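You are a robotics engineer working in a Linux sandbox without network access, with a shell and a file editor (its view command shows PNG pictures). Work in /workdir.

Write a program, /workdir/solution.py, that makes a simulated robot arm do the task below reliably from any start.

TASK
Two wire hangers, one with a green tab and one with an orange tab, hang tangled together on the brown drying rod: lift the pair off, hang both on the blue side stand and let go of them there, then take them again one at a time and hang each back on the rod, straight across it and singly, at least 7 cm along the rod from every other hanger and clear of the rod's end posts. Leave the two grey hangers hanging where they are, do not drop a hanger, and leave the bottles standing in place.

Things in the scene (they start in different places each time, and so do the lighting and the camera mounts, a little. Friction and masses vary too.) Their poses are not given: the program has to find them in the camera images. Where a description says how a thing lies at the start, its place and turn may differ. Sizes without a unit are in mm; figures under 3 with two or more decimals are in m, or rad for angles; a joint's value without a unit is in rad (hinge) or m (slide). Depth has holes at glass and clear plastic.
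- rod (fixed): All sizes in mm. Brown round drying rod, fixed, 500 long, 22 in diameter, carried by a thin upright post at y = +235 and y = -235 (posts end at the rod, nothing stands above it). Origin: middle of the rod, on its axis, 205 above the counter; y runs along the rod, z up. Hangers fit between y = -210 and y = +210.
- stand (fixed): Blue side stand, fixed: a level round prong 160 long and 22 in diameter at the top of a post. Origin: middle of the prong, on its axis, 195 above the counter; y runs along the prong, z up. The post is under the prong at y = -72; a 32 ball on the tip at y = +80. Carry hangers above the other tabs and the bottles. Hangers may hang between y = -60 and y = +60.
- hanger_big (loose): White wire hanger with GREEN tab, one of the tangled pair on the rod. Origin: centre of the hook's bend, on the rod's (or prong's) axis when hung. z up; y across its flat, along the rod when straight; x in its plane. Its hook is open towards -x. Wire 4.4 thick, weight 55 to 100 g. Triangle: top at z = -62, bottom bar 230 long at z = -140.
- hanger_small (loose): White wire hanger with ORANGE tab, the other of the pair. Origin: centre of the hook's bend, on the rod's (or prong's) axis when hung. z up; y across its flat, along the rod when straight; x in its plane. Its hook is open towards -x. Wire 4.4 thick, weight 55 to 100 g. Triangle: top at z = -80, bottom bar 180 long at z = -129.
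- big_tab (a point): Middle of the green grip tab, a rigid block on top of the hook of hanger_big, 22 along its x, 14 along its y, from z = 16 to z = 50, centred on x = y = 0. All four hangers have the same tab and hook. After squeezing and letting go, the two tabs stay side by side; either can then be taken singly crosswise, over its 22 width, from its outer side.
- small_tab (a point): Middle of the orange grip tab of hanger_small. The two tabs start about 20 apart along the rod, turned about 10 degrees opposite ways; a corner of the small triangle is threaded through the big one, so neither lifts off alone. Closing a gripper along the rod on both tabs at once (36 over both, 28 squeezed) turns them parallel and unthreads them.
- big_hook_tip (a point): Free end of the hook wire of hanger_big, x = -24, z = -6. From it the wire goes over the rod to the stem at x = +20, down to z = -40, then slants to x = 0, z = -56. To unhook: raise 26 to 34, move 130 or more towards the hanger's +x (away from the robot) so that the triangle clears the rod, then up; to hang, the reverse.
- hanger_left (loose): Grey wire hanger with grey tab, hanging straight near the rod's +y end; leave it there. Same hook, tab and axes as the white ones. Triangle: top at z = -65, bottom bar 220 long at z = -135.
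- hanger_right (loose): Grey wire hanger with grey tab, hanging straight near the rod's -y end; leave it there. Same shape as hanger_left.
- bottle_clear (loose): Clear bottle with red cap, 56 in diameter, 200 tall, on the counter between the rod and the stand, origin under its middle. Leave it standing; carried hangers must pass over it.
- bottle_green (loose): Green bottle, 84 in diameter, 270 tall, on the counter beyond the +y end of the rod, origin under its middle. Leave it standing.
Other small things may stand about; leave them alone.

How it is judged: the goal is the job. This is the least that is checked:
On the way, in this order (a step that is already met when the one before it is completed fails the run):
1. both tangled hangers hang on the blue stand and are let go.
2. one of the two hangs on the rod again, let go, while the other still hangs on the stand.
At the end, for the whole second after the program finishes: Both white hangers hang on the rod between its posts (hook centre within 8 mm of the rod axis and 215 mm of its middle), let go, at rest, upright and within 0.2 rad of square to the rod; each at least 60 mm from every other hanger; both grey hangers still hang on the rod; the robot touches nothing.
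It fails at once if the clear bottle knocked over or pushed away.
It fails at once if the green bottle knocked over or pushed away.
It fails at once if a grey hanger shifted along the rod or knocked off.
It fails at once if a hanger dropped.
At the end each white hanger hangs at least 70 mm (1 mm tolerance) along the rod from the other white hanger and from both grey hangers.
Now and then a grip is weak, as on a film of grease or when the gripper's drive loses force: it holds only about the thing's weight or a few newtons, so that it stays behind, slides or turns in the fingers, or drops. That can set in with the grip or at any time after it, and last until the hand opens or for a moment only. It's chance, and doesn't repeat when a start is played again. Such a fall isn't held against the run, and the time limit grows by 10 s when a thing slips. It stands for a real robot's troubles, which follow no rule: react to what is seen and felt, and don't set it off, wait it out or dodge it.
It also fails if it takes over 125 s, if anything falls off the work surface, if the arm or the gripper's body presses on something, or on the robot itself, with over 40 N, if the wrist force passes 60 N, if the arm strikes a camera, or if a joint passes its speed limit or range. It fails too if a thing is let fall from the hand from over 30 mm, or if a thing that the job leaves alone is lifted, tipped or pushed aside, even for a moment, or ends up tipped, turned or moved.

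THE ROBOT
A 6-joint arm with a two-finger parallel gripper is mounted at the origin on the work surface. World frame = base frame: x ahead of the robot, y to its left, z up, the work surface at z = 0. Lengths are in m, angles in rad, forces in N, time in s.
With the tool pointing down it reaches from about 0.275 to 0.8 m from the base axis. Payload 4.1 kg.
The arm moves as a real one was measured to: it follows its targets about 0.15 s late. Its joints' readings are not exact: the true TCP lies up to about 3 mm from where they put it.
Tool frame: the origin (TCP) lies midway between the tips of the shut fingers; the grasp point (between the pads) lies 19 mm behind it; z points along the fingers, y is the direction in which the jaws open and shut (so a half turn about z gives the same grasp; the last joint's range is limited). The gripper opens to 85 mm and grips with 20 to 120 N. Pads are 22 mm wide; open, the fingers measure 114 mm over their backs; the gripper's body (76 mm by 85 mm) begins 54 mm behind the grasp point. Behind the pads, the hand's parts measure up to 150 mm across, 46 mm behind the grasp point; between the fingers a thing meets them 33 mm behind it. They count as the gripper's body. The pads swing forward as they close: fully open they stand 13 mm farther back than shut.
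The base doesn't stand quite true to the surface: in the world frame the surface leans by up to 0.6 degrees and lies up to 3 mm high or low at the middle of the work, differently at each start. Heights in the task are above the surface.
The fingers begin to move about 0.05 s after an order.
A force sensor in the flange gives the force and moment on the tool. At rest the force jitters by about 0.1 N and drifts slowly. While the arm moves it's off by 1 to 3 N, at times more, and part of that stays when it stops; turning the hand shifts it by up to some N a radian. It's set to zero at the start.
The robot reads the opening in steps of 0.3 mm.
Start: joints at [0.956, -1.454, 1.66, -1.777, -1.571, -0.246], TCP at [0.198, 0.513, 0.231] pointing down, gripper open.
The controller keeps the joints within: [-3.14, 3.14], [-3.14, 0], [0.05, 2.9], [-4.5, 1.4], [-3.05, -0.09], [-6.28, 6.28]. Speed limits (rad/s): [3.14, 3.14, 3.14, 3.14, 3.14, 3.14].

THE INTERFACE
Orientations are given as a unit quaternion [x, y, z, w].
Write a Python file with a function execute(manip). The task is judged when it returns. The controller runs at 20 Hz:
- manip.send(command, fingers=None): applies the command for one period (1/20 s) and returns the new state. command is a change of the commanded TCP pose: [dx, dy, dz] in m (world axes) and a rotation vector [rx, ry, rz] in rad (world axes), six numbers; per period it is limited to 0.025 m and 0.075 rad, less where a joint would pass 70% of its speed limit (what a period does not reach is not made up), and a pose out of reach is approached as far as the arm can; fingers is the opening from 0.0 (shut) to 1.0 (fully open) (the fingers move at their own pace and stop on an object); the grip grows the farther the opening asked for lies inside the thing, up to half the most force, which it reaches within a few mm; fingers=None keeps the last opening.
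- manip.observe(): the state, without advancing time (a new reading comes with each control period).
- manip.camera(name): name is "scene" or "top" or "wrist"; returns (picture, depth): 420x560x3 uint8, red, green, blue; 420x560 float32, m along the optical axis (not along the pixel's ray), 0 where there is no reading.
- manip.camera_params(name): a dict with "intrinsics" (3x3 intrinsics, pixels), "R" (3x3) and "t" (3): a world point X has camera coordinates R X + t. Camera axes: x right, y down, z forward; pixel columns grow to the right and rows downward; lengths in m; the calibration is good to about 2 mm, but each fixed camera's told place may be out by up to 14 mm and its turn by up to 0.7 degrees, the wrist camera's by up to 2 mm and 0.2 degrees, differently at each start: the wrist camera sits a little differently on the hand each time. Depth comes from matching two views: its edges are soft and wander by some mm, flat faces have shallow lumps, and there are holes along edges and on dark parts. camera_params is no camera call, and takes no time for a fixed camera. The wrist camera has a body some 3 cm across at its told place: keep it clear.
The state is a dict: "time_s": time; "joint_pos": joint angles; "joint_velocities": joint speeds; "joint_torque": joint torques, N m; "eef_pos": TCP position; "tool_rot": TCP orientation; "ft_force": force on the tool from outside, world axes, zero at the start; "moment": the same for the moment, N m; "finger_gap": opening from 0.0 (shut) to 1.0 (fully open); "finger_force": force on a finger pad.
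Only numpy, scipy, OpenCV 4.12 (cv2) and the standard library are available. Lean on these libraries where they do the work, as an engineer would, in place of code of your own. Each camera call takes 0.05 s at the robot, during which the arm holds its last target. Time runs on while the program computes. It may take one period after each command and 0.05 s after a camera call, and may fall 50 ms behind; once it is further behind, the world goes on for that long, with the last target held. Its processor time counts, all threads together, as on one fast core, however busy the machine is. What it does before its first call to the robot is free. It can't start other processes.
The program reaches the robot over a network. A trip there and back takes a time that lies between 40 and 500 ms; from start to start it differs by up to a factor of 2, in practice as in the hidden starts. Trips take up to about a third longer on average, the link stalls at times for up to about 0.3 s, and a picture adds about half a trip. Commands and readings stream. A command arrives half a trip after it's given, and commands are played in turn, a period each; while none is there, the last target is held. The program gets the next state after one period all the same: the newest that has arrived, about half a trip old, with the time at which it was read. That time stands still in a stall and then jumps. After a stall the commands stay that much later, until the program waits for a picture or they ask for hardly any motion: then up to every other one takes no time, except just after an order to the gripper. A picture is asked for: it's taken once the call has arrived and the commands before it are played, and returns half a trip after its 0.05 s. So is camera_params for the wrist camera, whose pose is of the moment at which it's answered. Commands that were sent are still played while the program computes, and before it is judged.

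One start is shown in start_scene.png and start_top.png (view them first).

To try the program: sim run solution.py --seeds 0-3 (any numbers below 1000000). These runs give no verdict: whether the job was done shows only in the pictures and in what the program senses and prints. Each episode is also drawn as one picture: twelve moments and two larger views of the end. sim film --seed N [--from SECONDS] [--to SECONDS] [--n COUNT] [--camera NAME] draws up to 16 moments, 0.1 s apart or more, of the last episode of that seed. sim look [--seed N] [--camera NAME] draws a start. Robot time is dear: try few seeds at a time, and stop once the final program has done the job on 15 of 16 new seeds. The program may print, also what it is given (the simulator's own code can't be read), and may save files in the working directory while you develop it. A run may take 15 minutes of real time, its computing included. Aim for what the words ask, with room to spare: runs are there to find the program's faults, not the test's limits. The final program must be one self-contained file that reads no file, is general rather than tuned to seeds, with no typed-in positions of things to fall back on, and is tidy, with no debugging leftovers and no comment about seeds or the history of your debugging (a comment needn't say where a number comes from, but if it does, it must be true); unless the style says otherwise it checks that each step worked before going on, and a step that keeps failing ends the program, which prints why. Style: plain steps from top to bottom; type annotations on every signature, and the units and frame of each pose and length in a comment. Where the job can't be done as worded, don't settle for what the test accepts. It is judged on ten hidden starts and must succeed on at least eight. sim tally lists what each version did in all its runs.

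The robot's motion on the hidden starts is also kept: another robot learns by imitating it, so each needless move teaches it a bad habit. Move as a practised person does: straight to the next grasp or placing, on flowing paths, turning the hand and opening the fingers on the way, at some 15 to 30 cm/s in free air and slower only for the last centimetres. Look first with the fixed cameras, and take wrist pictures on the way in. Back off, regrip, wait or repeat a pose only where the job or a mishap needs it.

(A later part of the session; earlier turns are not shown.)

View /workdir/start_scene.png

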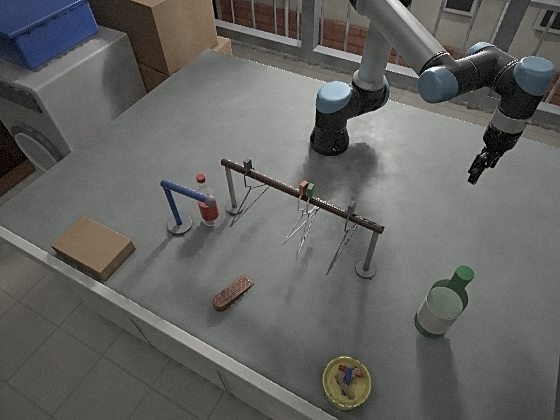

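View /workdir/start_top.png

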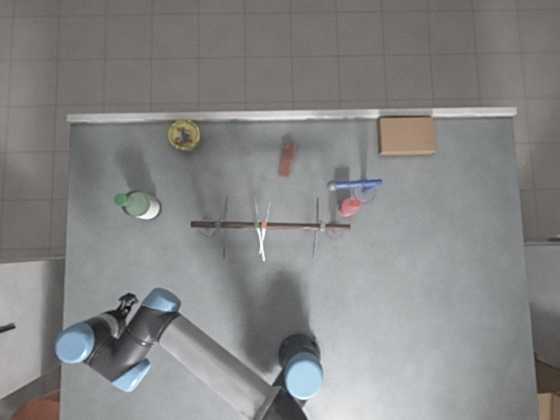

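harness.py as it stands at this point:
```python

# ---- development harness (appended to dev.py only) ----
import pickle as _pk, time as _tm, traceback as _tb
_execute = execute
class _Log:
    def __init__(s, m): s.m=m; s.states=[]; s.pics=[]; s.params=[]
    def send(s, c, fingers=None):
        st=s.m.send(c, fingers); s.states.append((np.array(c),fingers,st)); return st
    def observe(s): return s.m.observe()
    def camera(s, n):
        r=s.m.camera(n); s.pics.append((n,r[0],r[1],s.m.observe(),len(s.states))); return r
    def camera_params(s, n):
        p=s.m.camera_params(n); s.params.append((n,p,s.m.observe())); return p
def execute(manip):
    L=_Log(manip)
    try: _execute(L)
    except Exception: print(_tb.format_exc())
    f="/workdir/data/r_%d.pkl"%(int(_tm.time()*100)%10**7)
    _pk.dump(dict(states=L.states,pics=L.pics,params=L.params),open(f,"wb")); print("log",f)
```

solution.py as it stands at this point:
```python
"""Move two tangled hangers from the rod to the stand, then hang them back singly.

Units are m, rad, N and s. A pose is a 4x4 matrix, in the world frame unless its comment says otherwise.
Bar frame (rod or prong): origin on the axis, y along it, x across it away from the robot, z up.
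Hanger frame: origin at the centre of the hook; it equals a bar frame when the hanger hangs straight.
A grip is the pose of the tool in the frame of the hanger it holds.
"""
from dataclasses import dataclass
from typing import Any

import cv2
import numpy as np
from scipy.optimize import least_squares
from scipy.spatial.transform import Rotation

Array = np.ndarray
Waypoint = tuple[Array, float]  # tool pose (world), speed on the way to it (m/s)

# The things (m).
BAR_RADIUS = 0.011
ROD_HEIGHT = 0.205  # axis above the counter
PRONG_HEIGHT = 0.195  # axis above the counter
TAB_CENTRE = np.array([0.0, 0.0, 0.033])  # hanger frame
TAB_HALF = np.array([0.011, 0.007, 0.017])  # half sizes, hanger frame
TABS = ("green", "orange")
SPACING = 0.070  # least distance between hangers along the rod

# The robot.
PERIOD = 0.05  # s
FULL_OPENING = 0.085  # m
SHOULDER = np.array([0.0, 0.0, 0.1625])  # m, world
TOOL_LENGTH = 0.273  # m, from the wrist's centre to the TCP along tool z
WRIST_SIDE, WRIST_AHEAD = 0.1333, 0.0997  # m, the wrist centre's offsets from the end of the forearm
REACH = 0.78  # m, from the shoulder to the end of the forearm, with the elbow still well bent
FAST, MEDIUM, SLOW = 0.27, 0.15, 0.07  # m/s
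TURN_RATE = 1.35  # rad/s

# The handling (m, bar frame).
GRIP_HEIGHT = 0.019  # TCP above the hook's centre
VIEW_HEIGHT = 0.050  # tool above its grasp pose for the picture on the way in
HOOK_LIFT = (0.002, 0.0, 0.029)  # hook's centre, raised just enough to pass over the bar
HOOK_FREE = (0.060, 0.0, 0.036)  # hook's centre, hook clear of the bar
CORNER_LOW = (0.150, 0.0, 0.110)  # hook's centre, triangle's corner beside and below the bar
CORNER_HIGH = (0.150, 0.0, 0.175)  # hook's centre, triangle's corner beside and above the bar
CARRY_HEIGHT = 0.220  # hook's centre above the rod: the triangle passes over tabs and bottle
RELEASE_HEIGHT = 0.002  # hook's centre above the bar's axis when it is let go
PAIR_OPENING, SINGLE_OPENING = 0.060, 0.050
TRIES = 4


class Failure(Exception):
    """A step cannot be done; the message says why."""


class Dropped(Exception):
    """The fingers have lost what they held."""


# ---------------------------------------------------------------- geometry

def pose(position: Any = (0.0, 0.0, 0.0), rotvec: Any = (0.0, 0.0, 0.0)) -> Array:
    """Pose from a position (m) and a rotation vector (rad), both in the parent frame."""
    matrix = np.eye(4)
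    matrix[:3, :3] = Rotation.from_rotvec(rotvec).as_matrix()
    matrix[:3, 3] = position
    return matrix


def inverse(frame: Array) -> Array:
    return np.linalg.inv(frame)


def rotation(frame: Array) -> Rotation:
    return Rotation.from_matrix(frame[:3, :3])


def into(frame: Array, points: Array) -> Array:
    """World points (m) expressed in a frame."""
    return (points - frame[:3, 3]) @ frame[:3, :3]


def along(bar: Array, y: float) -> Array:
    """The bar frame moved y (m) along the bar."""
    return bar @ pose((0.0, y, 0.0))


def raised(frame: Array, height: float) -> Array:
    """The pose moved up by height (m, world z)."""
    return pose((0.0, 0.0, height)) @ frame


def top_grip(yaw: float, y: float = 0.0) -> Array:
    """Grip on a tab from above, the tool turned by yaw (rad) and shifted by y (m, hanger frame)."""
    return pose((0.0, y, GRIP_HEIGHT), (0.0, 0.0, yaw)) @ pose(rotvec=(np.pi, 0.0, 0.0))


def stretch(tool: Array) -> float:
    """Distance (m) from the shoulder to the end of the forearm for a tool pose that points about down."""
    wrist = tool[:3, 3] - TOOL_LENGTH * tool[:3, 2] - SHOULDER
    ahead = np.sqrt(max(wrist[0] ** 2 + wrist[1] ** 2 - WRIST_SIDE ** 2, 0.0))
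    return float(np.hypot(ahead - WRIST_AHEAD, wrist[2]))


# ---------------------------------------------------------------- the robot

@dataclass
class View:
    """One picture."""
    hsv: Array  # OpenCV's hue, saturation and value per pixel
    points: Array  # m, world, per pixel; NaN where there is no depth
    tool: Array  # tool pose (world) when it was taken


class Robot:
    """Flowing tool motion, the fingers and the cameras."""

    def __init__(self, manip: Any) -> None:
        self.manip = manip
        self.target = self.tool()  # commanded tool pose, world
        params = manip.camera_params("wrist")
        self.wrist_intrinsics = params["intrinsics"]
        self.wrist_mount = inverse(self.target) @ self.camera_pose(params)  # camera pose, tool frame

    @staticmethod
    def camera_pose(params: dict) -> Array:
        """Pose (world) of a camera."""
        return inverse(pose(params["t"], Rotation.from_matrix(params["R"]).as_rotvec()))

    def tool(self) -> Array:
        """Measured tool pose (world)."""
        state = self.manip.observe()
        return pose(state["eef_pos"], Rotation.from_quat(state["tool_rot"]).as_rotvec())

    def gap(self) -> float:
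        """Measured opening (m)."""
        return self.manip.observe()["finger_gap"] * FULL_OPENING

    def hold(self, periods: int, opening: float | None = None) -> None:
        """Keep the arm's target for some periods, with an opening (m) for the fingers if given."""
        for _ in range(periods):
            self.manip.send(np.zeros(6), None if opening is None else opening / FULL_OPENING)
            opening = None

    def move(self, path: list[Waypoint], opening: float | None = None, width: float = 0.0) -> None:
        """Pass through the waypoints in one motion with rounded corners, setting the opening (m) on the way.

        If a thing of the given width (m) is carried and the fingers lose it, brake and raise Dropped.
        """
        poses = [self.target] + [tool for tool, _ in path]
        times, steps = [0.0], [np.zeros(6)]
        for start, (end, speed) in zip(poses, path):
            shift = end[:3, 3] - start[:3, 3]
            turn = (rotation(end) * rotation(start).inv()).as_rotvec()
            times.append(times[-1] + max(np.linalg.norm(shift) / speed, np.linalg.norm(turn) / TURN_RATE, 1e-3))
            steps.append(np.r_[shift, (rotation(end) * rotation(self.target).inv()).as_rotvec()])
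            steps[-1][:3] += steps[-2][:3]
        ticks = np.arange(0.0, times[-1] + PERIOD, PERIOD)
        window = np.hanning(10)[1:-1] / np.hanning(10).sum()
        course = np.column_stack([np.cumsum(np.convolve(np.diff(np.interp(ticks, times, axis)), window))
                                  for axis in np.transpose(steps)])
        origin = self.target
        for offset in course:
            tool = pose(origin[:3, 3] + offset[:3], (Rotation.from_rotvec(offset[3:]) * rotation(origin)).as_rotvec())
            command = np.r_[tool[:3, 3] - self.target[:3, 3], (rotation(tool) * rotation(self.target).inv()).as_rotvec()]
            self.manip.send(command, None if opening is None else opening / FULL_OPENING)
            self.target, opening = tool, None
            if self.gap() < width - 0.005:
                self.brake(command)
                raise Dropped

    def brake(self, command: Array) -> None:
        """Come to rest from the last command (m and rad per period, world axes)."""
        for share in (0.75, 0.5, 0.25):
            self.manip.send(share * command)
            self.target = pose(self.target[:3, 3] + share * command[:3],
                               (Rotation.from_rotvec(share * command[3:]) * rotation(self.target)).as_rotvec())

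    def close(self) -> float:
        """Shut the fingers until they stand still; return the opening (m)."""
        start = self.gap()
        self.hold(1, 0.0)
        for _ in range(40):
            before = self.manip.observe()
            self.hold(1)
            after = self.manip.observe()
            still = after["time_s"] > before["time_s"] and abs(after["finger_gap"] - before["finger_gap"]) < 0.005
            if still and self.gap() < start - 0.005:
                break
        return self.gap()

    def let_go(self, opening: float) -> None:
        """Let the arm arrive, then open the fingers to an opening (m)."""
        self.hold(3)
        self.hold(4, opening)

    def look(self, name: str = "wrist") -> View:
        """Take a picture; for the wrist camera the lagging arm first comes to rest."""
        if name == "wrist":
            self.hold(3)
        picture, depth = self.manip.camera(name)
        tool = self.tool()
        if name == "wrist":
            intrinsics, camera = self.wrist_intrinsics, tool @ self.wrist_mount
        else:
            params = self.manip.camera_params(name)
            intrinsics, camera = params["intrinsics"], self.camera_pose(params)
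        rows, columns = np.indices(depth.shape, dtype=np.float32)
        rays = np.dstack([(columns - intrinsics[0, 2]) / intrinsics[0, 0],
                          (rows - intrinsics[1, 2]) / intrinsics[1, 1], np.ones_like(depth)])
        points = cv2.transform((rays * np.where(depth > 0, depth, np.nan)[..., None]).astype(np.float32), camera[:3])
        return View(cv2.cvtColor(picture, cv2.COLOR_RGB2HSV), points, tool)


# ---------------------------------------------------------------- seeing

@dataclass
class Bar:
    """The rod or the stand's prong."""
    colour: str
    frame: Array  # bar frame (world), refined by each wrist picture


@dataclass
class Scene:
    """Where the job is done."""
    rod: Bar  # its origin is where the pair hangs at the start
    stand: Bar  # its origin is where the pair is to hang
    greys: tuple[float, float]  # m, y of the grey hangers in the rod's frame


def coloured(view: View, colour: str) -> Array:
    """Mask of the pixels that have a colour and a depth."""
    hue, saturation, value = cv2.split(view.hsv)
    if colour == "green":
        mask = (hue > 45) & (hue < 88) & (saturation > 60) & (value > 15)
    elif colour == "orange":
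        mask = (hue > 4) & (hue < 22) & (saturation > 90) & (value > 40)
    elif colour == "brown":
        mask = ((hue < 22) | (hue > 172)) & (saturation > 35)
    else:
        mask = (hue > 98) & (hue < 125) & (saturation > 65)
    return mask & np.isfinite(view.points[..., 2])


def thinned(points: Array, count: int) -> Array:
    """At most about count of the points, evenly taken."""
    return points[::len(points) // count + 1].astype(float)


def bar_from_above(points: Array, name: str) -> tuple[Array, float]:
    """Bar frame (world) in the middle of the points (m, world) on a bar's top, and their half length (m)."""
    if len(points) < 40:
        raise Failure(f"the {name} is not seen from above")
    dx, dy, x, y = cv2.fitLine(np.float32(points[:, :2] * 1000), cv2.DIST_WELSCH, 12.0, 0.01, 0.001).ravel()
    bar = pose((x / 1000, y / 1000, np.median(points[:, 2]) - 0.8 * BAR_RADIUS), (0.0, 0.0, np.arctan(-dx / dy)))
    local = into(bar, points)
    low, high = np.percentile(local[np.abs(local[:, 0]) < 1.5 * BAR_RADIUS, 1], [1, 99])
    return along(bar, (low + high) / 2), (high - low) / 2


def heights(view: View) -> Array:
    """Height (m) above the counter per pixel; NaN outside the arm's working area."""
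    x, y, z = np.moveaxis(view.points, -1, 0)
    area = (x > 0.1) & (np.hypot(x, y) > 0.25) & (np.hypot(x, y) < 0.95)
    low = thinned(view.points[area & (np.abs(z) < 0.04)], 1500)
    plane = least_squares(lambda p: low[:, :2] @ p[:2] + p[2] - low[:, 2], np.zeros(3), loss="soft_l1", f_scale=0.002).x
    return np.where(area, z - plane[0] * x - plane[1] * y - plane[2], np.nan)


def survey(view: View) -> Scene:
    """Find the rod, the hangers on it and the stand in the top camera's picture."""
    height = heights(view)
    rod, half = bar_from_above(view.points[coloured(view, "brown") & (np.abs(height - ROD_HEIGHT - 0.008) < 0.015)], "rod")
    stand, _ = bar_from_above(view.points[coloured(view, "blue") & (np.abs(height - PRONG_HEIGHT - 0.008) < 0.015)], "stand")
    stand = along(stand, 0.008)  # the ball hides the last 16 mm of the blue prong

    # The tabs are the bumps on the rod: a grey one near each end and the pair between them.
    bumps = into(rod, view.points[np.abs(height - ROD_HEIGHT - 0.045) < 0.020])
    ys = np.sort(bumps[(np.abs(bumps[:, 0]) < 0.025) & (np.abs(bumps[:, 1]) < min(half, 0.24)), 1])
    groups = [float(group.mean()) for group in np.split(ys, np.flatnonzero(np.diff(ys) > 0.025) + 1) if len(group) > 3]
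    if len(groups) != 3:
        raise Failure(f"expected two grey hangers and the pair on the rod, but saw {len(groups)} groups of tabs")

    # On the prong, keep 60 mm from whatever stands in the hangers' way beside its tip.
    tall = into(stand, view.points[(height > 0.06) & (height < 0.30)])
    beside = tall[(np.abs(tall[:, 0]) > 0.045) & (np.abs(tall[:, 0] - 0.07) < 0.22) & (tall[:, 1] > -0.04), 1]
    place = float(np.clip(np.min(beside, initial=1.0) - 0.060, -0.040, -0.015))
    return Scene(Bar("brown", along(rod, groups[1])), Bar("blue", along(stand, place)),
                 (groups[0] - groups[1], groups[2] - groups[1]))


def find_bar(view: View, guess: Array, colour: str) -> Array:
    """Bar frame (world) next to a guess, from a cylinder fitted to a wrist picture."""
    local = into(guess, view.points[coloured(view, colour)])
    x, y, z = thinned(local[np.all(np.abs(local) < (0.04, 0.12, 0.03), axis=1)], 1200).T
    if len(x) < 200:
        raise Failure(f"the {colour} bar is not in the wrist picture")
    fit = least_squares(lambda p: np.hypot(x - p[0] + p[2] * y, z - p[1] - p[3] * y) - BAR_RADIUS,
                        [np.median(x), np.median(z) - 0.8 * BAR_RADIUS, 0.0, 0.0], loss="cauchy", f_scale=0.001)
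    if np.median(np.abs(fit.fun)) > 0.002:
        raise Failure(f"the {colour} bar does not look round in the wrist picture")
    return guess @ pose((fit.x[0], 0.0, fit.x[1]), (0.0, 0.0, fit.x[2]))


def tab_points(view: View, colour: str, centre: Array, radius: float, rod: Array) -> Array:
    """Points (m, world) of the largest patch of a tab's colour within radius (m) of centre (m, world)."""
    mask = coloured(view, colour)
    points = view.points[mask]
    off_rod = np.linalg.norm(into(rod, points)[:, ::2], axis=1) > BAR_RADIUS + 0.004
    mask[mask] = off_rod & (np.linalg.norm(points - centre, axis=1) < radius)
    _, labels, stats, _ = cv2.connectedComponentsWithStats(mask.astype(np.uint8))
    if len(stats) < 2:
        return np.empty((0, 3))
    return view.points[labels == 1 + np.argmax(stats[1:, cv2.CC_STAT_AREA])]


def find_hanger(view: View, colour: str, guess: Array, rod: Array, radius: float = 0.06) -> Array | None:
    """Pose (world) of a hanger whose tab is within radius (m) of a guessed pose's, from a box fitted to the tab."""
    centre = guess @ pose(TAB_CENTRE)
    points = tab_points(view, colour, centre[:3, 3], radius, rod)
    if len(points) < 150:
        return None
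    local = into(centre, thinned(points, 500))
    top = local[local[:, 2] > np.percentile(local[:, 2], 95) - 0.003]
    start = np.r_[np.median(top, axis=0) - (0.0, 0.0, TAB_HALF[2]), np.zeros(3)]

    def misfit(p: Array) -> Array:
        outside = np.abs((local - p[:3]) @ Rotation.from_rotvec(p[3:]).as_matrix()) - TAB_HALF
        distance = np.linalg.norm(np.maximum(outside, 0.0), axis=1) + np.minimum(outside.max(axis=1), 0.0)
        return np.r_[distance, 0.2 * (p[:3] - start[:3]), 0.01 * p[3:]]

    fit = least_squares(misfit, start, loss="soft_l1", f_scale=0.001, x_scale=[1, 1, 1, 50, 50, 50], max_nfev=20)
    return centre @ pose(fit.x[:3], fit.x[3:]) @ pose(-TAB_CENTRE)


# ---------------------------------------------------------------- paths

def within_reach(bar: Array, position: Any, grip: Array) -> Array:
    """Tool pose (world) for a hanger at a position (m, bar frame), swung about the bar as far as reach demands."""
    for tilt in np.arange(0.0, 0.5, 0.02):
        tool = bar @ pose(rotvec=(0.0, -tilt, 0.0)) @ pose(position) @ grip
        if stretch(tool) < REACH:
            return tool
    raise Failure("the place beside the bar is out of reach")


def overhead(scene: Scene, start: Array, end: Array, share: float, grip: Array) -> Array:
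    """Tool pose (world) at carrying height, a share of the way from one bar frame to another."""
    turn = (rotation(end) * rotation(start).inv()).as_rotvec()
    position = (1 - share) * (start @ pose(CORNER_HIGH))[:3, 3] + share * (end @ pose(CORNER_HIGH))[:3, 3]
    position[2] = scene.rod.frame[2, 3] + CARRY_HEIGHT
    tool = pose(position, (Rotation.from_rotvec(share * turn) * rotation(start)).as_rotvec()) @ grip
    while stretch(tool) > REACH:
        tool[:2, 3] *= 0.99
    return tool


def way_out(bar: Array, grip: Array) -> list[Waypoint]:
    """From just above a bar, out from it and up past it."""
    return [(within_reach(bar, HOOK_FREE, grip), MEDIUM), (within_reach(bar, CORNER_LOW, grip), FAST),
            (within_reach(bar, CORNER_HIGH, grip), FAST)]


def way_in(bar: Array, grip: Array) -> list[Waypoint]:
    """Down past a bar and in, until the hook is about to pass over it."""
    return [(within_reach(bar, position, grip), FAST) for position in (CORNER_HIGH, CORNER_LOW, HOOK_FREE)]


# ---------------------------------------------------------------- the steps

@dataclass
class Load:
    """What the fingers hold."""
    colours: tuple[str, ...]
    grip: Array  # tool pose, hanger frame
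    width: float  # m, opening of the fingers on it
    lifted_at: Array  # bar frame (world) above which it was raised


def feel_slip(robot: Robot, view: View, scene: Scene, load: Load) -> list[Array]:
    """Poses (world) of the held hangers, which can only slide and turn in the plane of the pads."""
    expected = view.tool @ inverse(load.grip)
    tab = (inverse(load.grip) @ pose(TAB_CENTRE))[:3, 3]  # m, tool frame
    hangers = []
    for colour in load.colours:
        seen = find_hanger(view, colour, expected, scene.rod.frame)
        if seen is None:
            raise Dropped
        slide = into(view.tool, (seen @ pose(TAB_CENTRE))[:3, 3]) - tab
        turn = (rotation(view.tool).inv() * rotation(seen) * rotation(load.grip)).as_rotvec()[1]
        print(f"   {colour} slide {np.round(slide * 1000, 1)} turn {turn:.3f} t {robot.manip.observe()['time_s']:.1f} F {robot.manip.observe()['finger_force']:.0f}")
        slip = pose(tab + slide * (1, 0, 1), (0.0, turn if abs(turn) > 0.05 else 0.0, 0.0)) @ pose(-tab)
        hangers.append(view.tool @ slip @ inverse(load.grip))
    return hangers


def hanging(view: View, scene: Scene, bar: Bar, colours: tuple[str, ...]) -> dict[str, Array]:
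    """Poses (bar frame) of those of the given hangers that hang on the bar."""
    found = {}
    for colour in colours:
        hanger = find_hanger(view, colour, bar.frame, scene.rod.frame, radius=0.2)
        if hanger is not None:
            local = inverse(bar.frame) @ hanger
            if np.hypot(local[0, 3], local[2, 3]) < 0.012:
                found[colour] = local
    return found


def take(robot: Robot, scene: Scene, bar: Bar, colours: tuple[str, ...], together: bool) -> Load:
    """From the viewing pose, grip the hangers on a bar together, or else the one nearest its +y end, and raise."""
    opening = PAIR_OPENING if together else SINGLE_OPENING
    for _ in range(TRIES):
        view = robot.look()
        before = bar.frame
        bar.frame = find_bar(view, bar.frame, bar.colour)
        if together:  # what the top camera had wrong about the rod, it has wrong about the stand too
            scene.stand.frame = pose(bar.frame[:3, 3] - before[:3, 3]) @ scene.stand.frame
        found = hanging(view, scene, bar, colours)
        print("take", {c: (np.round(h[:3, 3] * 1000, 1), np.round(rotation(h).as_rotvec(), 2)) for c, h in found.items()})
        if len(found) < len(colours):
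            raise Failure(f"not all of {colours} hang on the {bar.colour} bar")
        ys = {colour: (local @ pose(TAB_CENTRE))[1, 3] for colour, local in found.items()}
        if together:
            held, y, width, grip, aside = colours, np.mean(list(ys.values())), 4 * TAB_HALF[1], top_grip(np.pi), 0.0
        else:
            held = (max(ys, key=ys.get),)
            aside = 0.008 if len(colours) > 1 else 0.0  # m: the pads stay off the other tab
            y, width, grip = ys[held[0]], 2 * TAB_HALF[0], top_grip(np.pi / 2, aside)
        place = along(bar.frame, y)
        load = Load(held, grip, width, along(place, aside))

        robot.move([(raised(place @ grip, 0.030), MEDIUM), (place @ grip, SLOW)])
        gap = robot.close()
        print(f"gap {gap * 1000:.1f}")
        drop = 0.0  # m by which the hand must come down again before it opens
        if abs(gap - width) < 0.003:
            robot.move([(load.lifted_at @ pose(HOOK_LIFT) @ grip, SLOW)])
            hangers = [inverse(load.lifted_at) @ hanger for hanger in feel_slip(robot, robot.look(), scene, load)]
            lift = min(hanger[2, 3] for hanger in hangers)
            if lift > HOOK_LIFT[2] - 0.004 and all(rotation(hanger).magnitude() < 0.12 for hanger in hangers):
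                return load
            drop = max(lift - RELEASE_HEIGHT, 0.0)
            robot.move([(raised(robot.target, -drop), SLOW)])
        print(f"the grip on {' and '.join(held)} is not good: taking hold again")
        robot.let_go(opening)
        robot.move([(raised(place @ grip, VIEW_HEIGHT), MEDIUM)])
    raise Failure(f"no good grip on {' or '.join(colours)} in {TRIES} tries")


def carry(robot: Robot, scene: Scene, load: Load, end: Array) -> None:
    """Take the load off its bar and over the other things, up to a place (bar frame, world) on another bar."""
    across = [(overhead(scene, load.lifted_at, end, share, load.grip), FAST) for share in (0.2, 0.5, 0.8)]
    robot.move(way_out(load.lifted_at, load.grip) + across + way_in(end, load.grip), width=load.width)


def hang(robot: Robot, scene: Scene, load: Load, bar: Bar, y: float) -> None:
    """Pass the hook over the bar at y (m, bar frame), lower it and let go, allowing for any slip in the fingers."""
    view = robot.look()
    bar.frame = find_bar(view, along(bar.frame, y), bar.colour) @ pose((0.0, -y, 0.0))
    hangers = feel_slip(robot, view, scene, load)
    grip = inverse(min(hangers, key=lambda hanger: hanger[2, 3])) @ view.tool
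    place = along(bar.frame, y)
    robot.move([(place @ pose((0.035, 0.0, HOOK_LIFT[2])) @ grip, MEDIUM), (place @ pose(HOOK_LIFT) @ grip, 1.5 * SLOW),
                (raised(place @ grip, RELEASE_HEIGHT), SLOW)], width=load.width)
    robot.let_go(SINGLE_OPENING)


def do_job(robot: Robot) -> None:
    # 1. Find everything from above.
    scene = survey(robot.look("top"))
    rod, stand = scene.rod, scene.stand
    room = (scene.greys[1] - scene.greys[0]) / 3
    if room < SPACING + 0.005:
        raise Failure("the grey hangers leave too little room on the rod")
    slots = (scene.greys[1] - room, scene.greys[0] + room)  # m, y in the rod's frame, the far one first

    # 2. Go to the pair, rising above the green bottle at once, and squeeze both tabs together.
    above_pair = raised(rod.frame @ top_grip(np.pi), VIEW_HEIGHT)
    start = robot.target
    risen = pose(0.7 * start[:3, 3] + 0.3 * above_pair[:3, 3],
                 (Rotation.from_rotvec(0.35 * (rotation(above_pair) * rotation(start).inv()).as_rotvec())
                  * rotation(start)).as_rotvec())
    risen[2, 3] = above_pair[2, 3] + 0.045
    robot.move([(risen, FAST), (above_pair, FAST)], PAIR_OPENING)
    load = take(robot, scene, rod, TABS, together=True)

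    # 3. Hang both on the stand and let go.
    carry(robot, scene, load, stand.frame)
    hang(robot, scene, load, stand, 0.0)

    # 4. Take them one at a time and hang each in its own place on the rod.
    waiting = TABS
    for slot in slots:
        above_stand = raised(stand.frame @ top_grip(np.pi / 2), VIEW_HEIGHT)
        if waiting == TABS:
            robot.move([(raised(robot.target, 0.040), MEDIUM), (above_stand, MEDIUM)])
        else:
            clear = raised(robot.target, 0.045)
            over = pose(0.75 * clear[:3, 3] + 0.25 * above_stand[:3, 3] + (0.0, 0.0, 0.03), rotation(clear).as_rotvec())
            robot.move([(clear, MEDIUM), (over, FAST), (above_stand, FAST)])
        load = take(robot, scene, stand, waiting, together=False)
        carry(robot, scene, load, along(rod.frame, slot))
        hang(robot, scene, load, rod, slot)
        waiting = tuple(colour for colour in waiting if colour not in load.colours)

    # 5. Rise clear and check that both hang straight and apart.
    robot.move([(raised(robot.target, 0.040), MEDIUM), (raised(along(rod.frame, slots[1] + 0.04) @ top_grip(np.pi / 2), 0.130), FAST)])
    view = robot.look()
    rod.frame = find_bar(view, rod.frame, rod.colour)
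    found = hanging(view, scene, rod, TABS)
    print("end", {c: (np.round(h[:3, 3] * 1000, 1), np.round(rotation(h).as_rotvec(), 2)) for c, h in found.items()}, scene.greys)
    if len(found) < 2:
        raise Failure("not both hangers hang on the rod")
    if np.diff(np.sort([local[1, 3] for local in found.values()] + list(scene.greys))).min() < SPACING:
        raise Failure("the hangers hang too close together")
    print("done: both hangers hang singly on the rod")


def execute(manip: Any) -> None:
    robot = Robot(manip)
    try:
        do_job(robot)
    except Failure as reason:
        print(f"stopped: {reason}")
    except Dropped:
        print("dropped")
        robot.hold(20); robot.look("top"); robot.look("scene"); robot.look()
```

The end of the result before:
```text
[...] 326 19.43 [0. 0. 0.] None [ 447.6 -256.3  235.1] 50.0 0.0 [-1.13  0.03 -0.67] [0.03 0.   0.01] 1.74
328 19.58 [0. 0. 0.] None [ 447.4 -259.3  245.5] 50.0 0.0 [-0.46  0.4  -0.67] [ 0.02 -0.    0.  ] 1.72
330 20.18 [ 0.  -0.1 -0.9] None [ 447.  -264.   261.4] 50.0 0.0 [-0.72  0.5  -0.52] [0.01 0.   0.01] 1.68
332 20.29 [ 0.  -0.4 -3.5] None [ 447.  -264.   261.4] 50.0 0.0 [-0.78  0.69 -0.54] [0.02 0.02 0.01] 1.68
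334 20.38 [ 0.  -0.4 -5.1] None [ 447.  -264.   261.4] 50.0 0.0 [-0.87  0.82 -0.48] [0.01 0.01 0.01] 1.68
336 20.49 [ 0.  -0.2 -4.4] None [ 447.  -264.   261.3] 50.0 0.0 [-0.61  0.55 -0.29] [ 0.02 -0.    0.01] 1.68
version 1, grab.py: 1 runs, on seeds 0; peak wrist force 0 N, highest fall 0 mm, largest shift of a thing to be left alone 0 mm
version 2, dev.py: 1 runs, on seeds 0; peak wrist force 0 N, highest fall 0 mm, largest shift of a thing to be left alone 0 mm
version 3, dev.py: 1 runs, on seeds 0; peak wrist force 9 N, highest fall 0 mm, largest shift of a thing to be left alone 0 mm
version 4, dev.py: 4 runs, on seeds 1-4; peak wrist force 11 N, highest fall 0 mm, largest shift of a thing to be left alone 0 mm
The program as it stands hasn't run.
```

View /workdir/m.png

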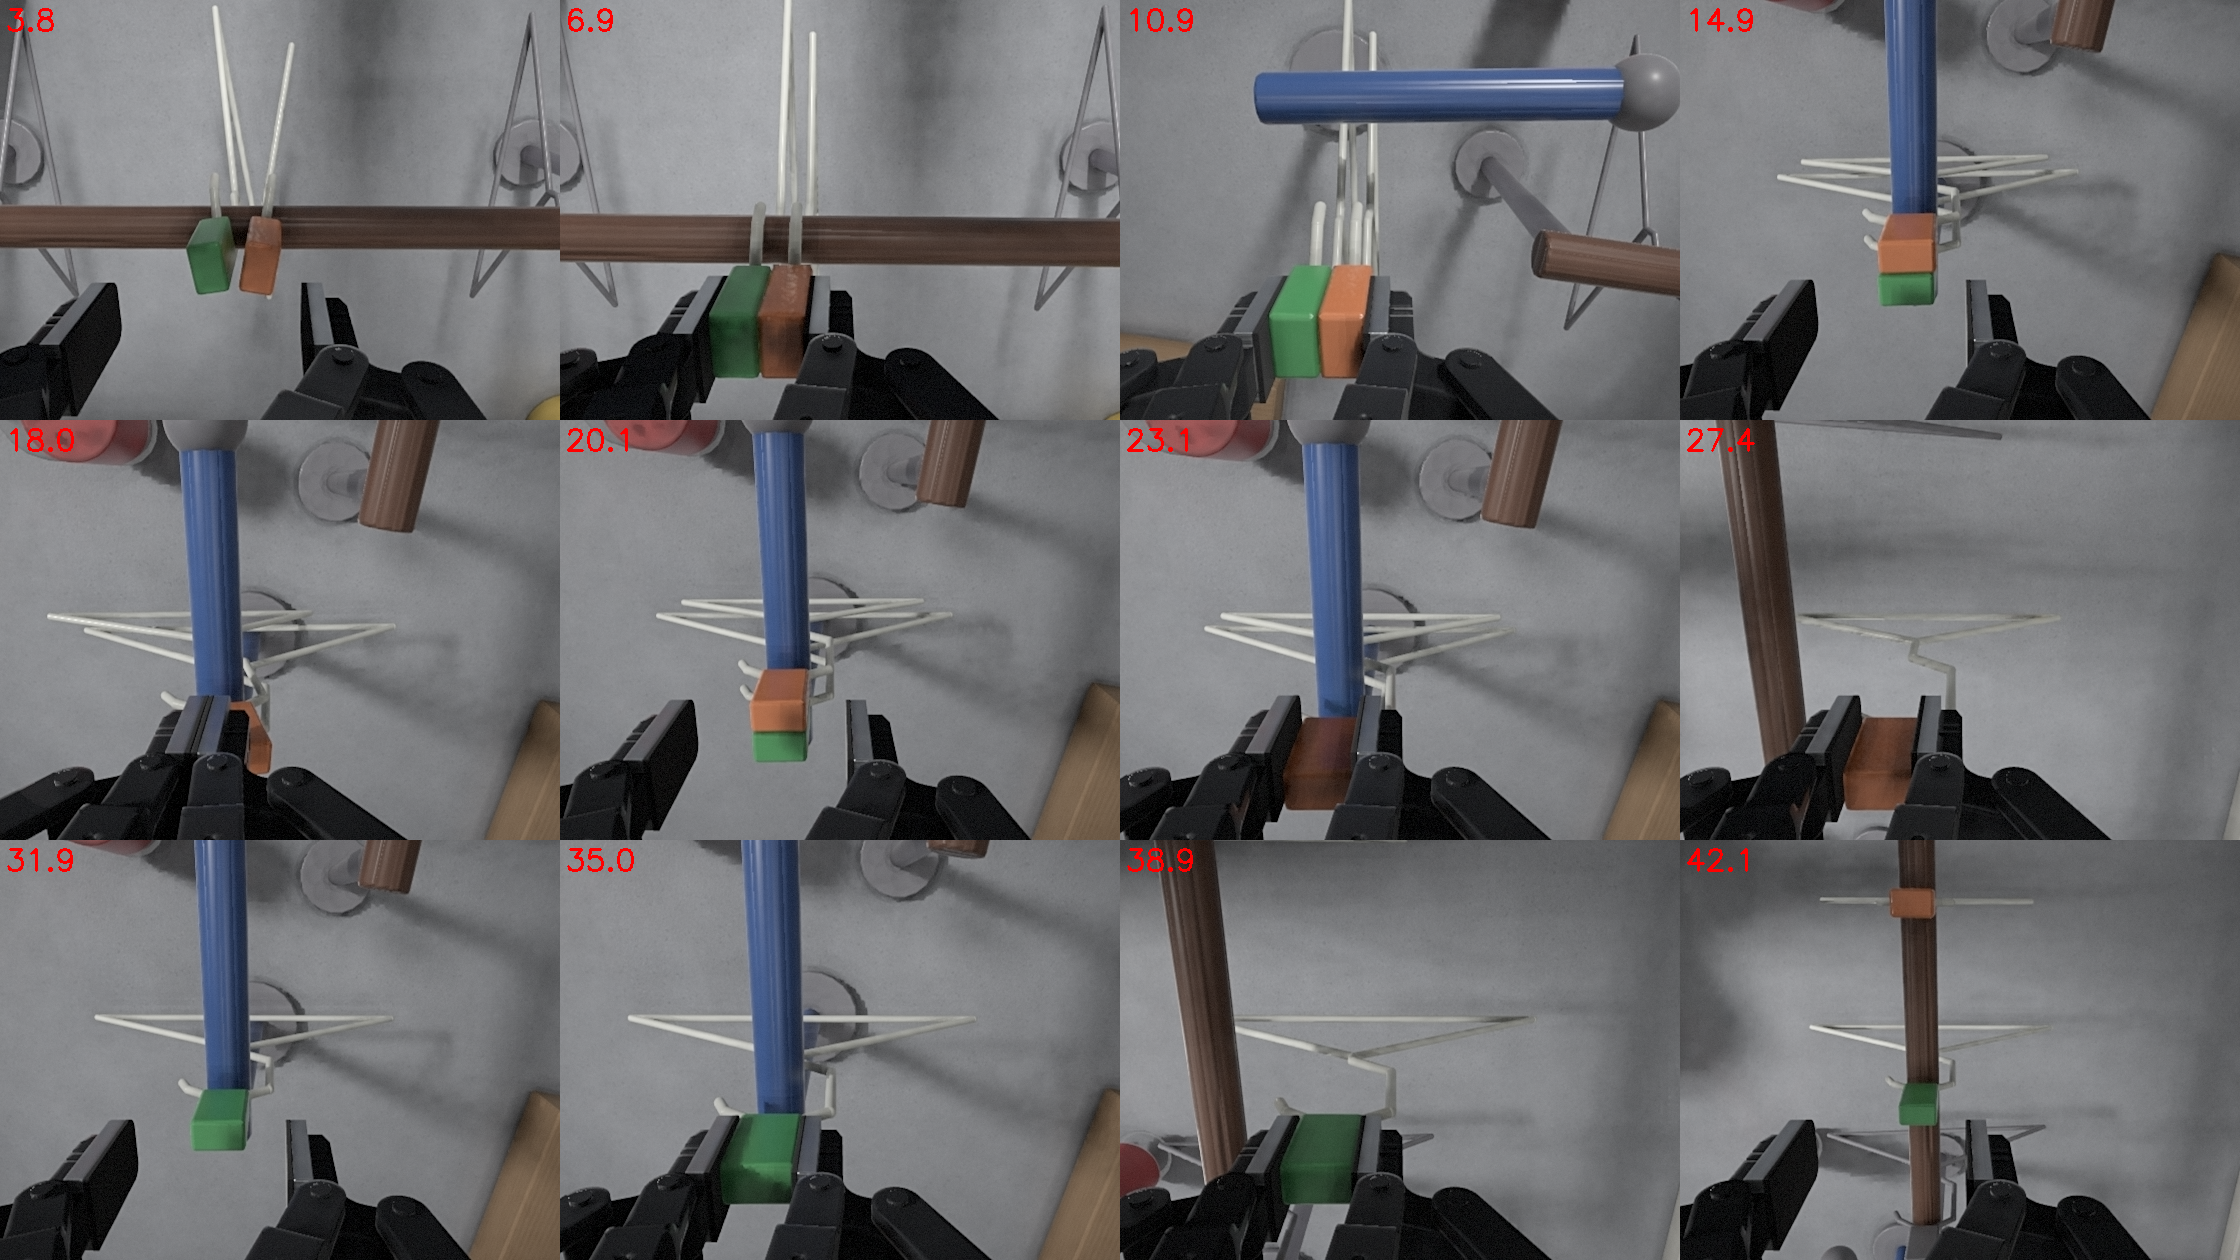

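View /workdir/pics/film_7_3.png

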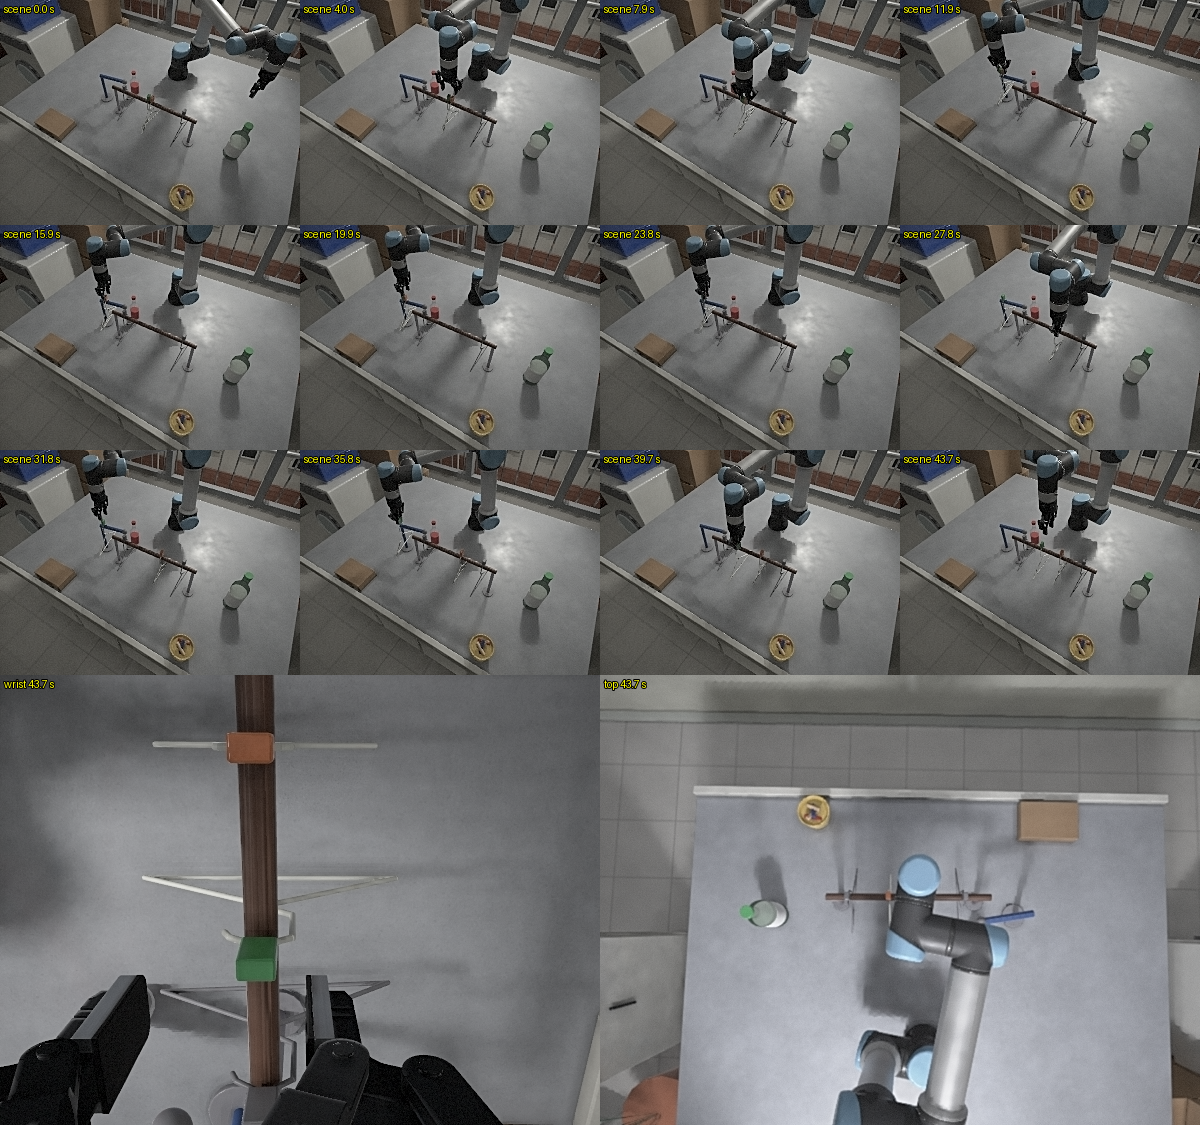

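```bash
cd /workdir; python3 - <<'E'
s=open('solution.py').read()
def rep(a,b):
    global s
    assert s.count(a)==1,a
    s=s.replace(a,b)
rep('''    def move(self, path: list[Waypoint], opening: float | None = None, width: float = 0.0) -> None:''','''    def firm(self) -> bool:
        """Whether the fingers press on something as they should."""
        return self.manip.observe()["finger_force"] > FIRM

    def move(self, path: list[Waypoint], opening: float | None = None, go_on: Callable[[], bool] | None = None) -> bool:''')
rep('''        If a thing of the given width (m) is carried and the fingers lose it, brake and raise Dropped.''','''        If go_on turns false, brake and return False.''')
rep('''            if self.gap() < width - 0.005:
                self.brake(command)
                raise Dropped
''','''            if go_on is not None and not go_on():
                self.brake(command)
                return False
        return True

    def carry(self, path: list[Waypoint], width: float) -> None:
        """Move with a thing of a width (m) in the fingers; raise Dropped if they lose it."""
        if not self.move(path, go_on=lambda: self.gap() > width - 0.7 * SQUEEZE):
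            raise Dropped
''')
rep('''    def close(self) -> float:
        """Shut the fingers until they stand still; return the opening (m)."""
        start = self.gap()
        self.hold(1, 0.0)
        for _ in range(40):
            before = self.manip.observe()
            self.hold(1)
            after = self.manip.observe()
            still = after["time_s"] > before["time_s"] and abs(after["finger_gap"] - before["finger_gap"]) < 0.005
            if still and self.gap() < start - 0.005:
                break
        return self.gap()
''','''    def close(self, width: float) -> bool:
        """Close the fingers on a thing of a width (m); return whether they hold it firmly."""
        self.hold(1, width - SQUEEZE)
        for _ in range(30):
            self.hold(1)
            if self.firm() and abs(self.gap() - width) < 0.0025:
                return True
        return False
''')
rep("TRIES = 4","SQUEEZE = 0.005  # how far inside a tab the fingers are asked to close\nFIRM = 15.0  # N on a pad\nTRIES = 4")
rep("from typing import Any","from typing import Any, Callable")
rep('''        gap = robot.close()
        print(f"gap {gap * 1000:.1f}")
        drop = 0.0  # m by which the hand must come down again before it opens
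        if abs(gap - width) < 0.003:
            robot.move([(load.lifted_at @ pose(HOOK_LIFT) @ grip, SLOW)])
            hangers = [inverse(load.lifted_at) @ hanger for hanger in feel_slip(robot, robot.look(), scene, load)]''','''        if robot.close(width):
            robot.move([(load.lifted_at @ pose(HOOK_LIFT) @ grip, SLOW)], go_on=robot.firm)
            hangers = [inverse(load.lifted_at) @ hanger for hanger in feel_slip(robot, robot.look(), bar, load)]''')
rep("if lift > HOOK_LIFT[2] - 0.004 and all","if robot.firm() and lift > HOOK_LIFT[2] - 0.004 and all")
rep("robot.move(way_out(load.lifted_at, load.grip) + across + way_in(end, load.grip), width=load.width)","robot.carry(way_out(load.lifted_at, load.grip) + across + way_in(end, load.grip), load.width)")
rep("robot.move([(place @ pose((0.035,","robot.carry([(place @ pose((0.035,")
rep("SLOW)], width=load.width)","SLOW)], load.width)")
rep("feel_slip(robot, view, scene, load)","feel_slip(robot, view, bar, load)")
rep("view: View, scene: Scene, load: Load","view: View, bar: Bar, load: Load")
rep("expected, scene.rod.frame)","expected, bar.frame, (0.04, 0.03, 0.05))")
rep("bar.frame, scene.rod.frame, radius=0.2)","bar.frame, bar.frame, (0.035, span, 0.03))")
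rep("def hanging(view: View, scene: Scene, bar: Bar, colours: tuple[str, ...])","def hanging(view: View, bar: Bar, colours: tuple[str, ...], span: float)")
rep("hanging(view, scene, bar, colours)","hanging(view, bar, colours, 0.06)")
rep("hanging(view, scene, rod, TABS)","hanging(view, rod, TABS, 0.25)")
rep("centre: Array, radius: float, rod: Array)","centre: Array, bar: Array, extent: Any)")
rep("off_rod = np.linalg.norm(into(rod, points)","off_bar = np.linalg.norm(into(bar, points)")
rep("off_rod & (np.linalg.norm(points - centre, axis=1) < radius)","off_bar & np.all(np.abs(into(centre, points)) < extent, axis=1)")
rep("guess: Array, rod: Array, radius: float = 0.06)","guess: Array, bar: Array, extent: Any)")
rep("centre[:3, 3], radius, rod)","centre, bar, extent)")
open('solution.py','w').write(s)
h=open('harness.py').read()
h=h.replace('''    f="/workdir''','''    ask=1;run=None;full=False
    for c,fi,s in L.states:
        if fi is not None: ask=fi;full=False
        if s["finger_force"]>40: full=True
        weak=ask<.3 and full and s["finger_force"]<30
        if weak and run is None: run=s
        if not weak and run is not None:
            print("WEAK %.2f..%.2f"%(run["time_s"],s["time_s"]),run["eef_pos"].round(3),"gap %.1f"%(s["finger_gap"]*85));run=None
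    if run is not None: print("WEAK to end",run["time_s"],run["eef_pos"].round(3))
    f="/workdir''')
open('harness.py','w').write(h)
E
cat solution.py harness.py > dev.py; sim run dev.py --seeds 5-12 | grep -v slide
```

```text
seed 5: ran (37.93 s, 0.1 s of it while the program computed)
  peaks (forces smoothed over 0.04 s; joint_speed as a share of its limit): {'wrist_N': 8.12, 'joint_speed': 0.46}
  printed:
    take {'green': (array([  0.1, -11.4,   0.1]), array([-0.  ,  0.01,  0.14])), 'orange': (array([ 0.9, 10. ,  0.3]), array([ 0.05, -0.02, -0.15]))}
    take {'green': (array([-0.7, -7.3,  0.1]), array([-0.01,  0.04, -0.02])), 'orange': (array([0.6, 9. , 0.3]), array([0.03, 0.  , 0.01]))}
    take {'green': (array([-0.1, -7.8,  0.1]), array([ 0.  ,  0.02, -0.01]))}
    end {'green': (array([ -1.1, -41.4,  -0.2]), array([0.  , 0.04, 0.06])), 'orange': (array([-1.2, 56.7,  0.8]), array([-0.03,  0.05, -0.04]))} (-0.14034575671505364, 0.15648899981659015)
    done: both hangers hang singly on the rod
    log /workdir/data/r_2141244.pkl
seed 6: ran (42.25 s, 0.07 s of it while the program computed)
  peaks (forces smoothed over 0.04 s; joint_speed as a share of its limit): {'wrist_N': 5.8, 'joint_speed': 0.46}
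  printed:
    take {'green': (array([ 0.4, -8.3,  0.3]), array([0.  , 0.  , 0.13])), 'orange': (array([ 0.9, 13.5,  0.2]), array([ 0.02, -0.01, -0.15]))}
    take {'green': (array([-0.2, -7.1,  0.1]), array([ 0.03,  0.04, -0.04])), 'orange': (array([-1.1,  7.3,  0.3]), array([0.02, 0.06, 0.03]))}
    take {'green': (array([ -0.7, -10.3,   0. ]), array([-0.01,  0.04,  0.01]))}
    end {'green': (array([ -0.2, -67.7,  -0.2]), array([-0.02,  0.02,  0.06])), 'orange': (array([-0.5, 44.5,  0.4]), array([-0.03,  0.  ,  0.02]))} (-0.17976665869485434, 0.15774651574562137)
    done: both hangers hang singly on the rod
    WEAK 20.42..20.54 [ 0.584 -0.375  0.259] gap 20.4
    log /workdir/data/r_2141904.pkl
seed 7: ran (41.56 s, 0.07 s of it while the program computed)
  peaks (forces smoothed over 0.04 s; joint_speed as a share of its limit): {'wrist_N': 4.08, 'joint_speed': 0.57}
  printed:
    take {'green': (array([ 0.5, -8.7,  0.2]), array([-0.  , -0.02,  0.2 ])), 'orange': (array([ 0.2, 13. ,  0.3]), array([ 0.03, -0.  , -0.2 ]))}
    take {'green': (array([-0.3, -9.4,  0.2]), array([-0.02,  0.01,  0.  ])), 'orange': (array([-0.8,  7.6,  0.2]), array([ 0.03,  0.05, -0.04]))}
    take {'green': (array([-0.1, -8.8,  0.2]), array([-0.  ,  0.01,  0.03]))}
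    end {'green': (array([ -0.6, -88.6,  -0.6]), array([0.04, 0.03, 0.02])), 'orange': (array([ 0.4, 21.1,  0.5]), array([-0.01,  0.01,  0.  ]))} (-0.20178032205692498, 0.133613827862896)
    done: both hangers hang singly on the rod
    log /workdir/data/r_2141425.pkl
seed 8: ran (40.63 s, 0.09 s of it while the program computed)
  peaks (forces smoothed over 0.04 s; joint_speed as a share of its limit): {'wrist_N': 5.3, 'joint_speed': 0.45}
  printed:
    take {'green': (array([ 0.6, 13.5,  0.2]), array([ 0.01, -0.01,  0.12])), 'orange': (array([-0.1, -6.8,  0.2]), array([-0.01,  0.01, -0.12]))}
    take {'green': (array([-0.5,  6.1,  0.1]), array([-0.01,  0.01,  0.01])), 'orange': (array([  0.1, -10.5,   0.3]), array([-0.05, -0.  ,  0.02]))}
    take {'orange': (array([-0.3, -9.6,  0.3]), array([0.02, 0.  , 0.01]))}
    end {'green': (array([-1.6, 62.7,  0.2]), array([0.08, 0.03, 0.  ])), 'orange': (array([ -0.4, -56.6,   0.1]), array([0.  , 0.01, 0.01]))} (-0.17411428130733153, 0.17563095234833884)
    done: both hangers hang singly on the rod
    log /workdir/data/r_2141801.pkl
seed 9: ran (40.44 s, 0.12 s of it while the program computed)
  peaks (forces smoothed over 0.04 s; joint_speed as a share of its limit): {'wrist_N': 10.13, 'joint_speed': 0.47}
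  printed:
    take {'green': (array([-0. ,  1.5,  0.2]), array([-0.  ,  0.02,  0.11])), 'orange': (array([ -0.6, -19.4,   0.2]), array([-0.01,  0.02, -0.18]))}
    take {'green': (array([-1. ,  7.3,  0.3]), array([0.02, 0.06, 0.01])), 'orange': (array([-0.1, -9.4,  0.4]), array([-0.05,  0.01,  0.17]))}
    take {'orange': (array([-1. , -9.6,  0.3]), array([0.01, 0.  , 0.02]))}
    end {'green': (array([0.4, 8.4, 0.2]), array([-0.  ,  0.04, -0.02])), 'orange': (array([ -1.2, -93.9,   0.2]), array([-0.03,  0.04,  0.03]))} (-0.19459697367230913, 0.10746508951556796)
    done: both hangers hang singly on the rod
    log /workdir/data/r_2144652.pkl
seed 10: ran (41.58 s, 0.07 s of it while the program computed)
  peaks (forces smoothed over 0.04 s; joint_speed as a share of its limit): {'wrist_N': 5.17, 'joint_speed': 0.51}
  printed:
    take {'green': (array([ -0.2, -16.4,  -0.1]), array([0.01, 0.03, 0.17])), 'orange': (array([-0.6,  3.5,  0. ]), array([-0.  ,  0.02, -0.09]))}
    take {'green': (array([ 0.2, -7.8, -0.1]), array([ 0.02, -0.01,  0.06])), 'orange': (array([-0.8,  6.4,  0.2]), array([0.01, 0.07, 0.02]))}
    take {'green': (array([  0.5, -10. ,  -0. ]), array([0.01, 0.02, 0.02]))}
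    end {'green': (array([ -0.6, -21.5,  -0.1]), array([-0.  ,  0.02,  0.05])), 'orange': (array([-0.3, 98.6,  0.3]), array([0.02, 0.02, 0.11]))} (-0.1425405993408621, 0.21758038977728147)
    done: both hangers hang singly on the rod
    log /workdir/data/r_2144713.pkl
seed 11: ran (38.68 s, 0.07 s of it while the program computed)
  peaks (forces smoothed over 0.04 s; joint_speed as a share of its limit): {'wrist_N': 11.32, 'joint_speed': 0.46}
  printed:
    take {'green': (array([ -0.4, -11.3,   0. ]), array([-0.02,  0.01,  0.15])), 'orange': (array([-0.2, 11.3,  0.1]), array([ 0.04, -0.  , -0.16]))}
    take {'green': (array([ -0. , -11.4,   0.2]), array([-0.05,  0.01,  0.02])), 'orange': (array([-0.1,  5.8,  0.1]), array([0.01, 0.02, 0.03]))}
    take {'green': (array([ -0.3, -11.2,  -0. ]), array([ 0.  ,  0.02, -0.  ]))}
    end {'green': (array([ -0.1, -99.9,   0. ]), array([-0.03,  0.02, -0.01])), 'orange': (array([-0.3,  6.1,  0. ]), array([-0.01,  0.03, -0.03]))} (-0.20513843889115016, 0.1114970999854587)
    done: both hangers hang singly on the rod
    log /workdir/data/r_2144956.pkl
seed 12: ran (41.93 s, 0.07 s of it while the program computed)
  peaks (forces smoothed over 0.04 s; joint_speed as a share of its limit): {'wrist_N': 6.5, 'joint_speed': 0.48}
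  printed:
    take {'green': (array([-0.2, -0.9,  0.2]), array([-0.01, -0.  ,  0.15])), 'orange': (array([ -0.2, -23. ,   0.4]), array([-0.04, -0.  , -0.2 ]))}
    take {'green': (array([-1.8,  7.3,  0.3]), array([-0.01,  0.04, -0.02])), 'orange': (array([-0.9, -8.8,  0.5]), array([-0.04,  0.02,  0.04]))}
    take {'orange': (array([ 0.9, -7.9,  0.4]), array([ 0.01, -0.02, -0.01]))}
    end {'green': (array([-0. , 83.7, -0.3]), array([ 0.  , -0.01, -0.03])), 'orange': (array([  0.1, -18.4,   0.2]), array([-0.  , -0.  ,  0.04]))} (-0.11995413626503132, 0.18437389010731098)
    done: both hangers hang singly on the rod
    log /workdir/data/r_2144940.pkl
seed 5 drawn, picture: /workdir/pics/film_15_5.png
seed 6 drawn, picture: /workdir/pics/film_15_6.png
seed 7 drawn, picture: /workdir/pics/film_15_7.png
seed 8 drawn, picture: /workdir/pics/film_15_8.png
seed 9 drawn, picture: /workdir/pics/film_15_9.png
seed 10 drawn, picture: /workdir/pics/film_15_10.png
seed 11 drawn, picture: /workdir/pics/film_15_11.png
seed 12 drawn, picture: /workdir/pics/film_15_12.png
8 run
```

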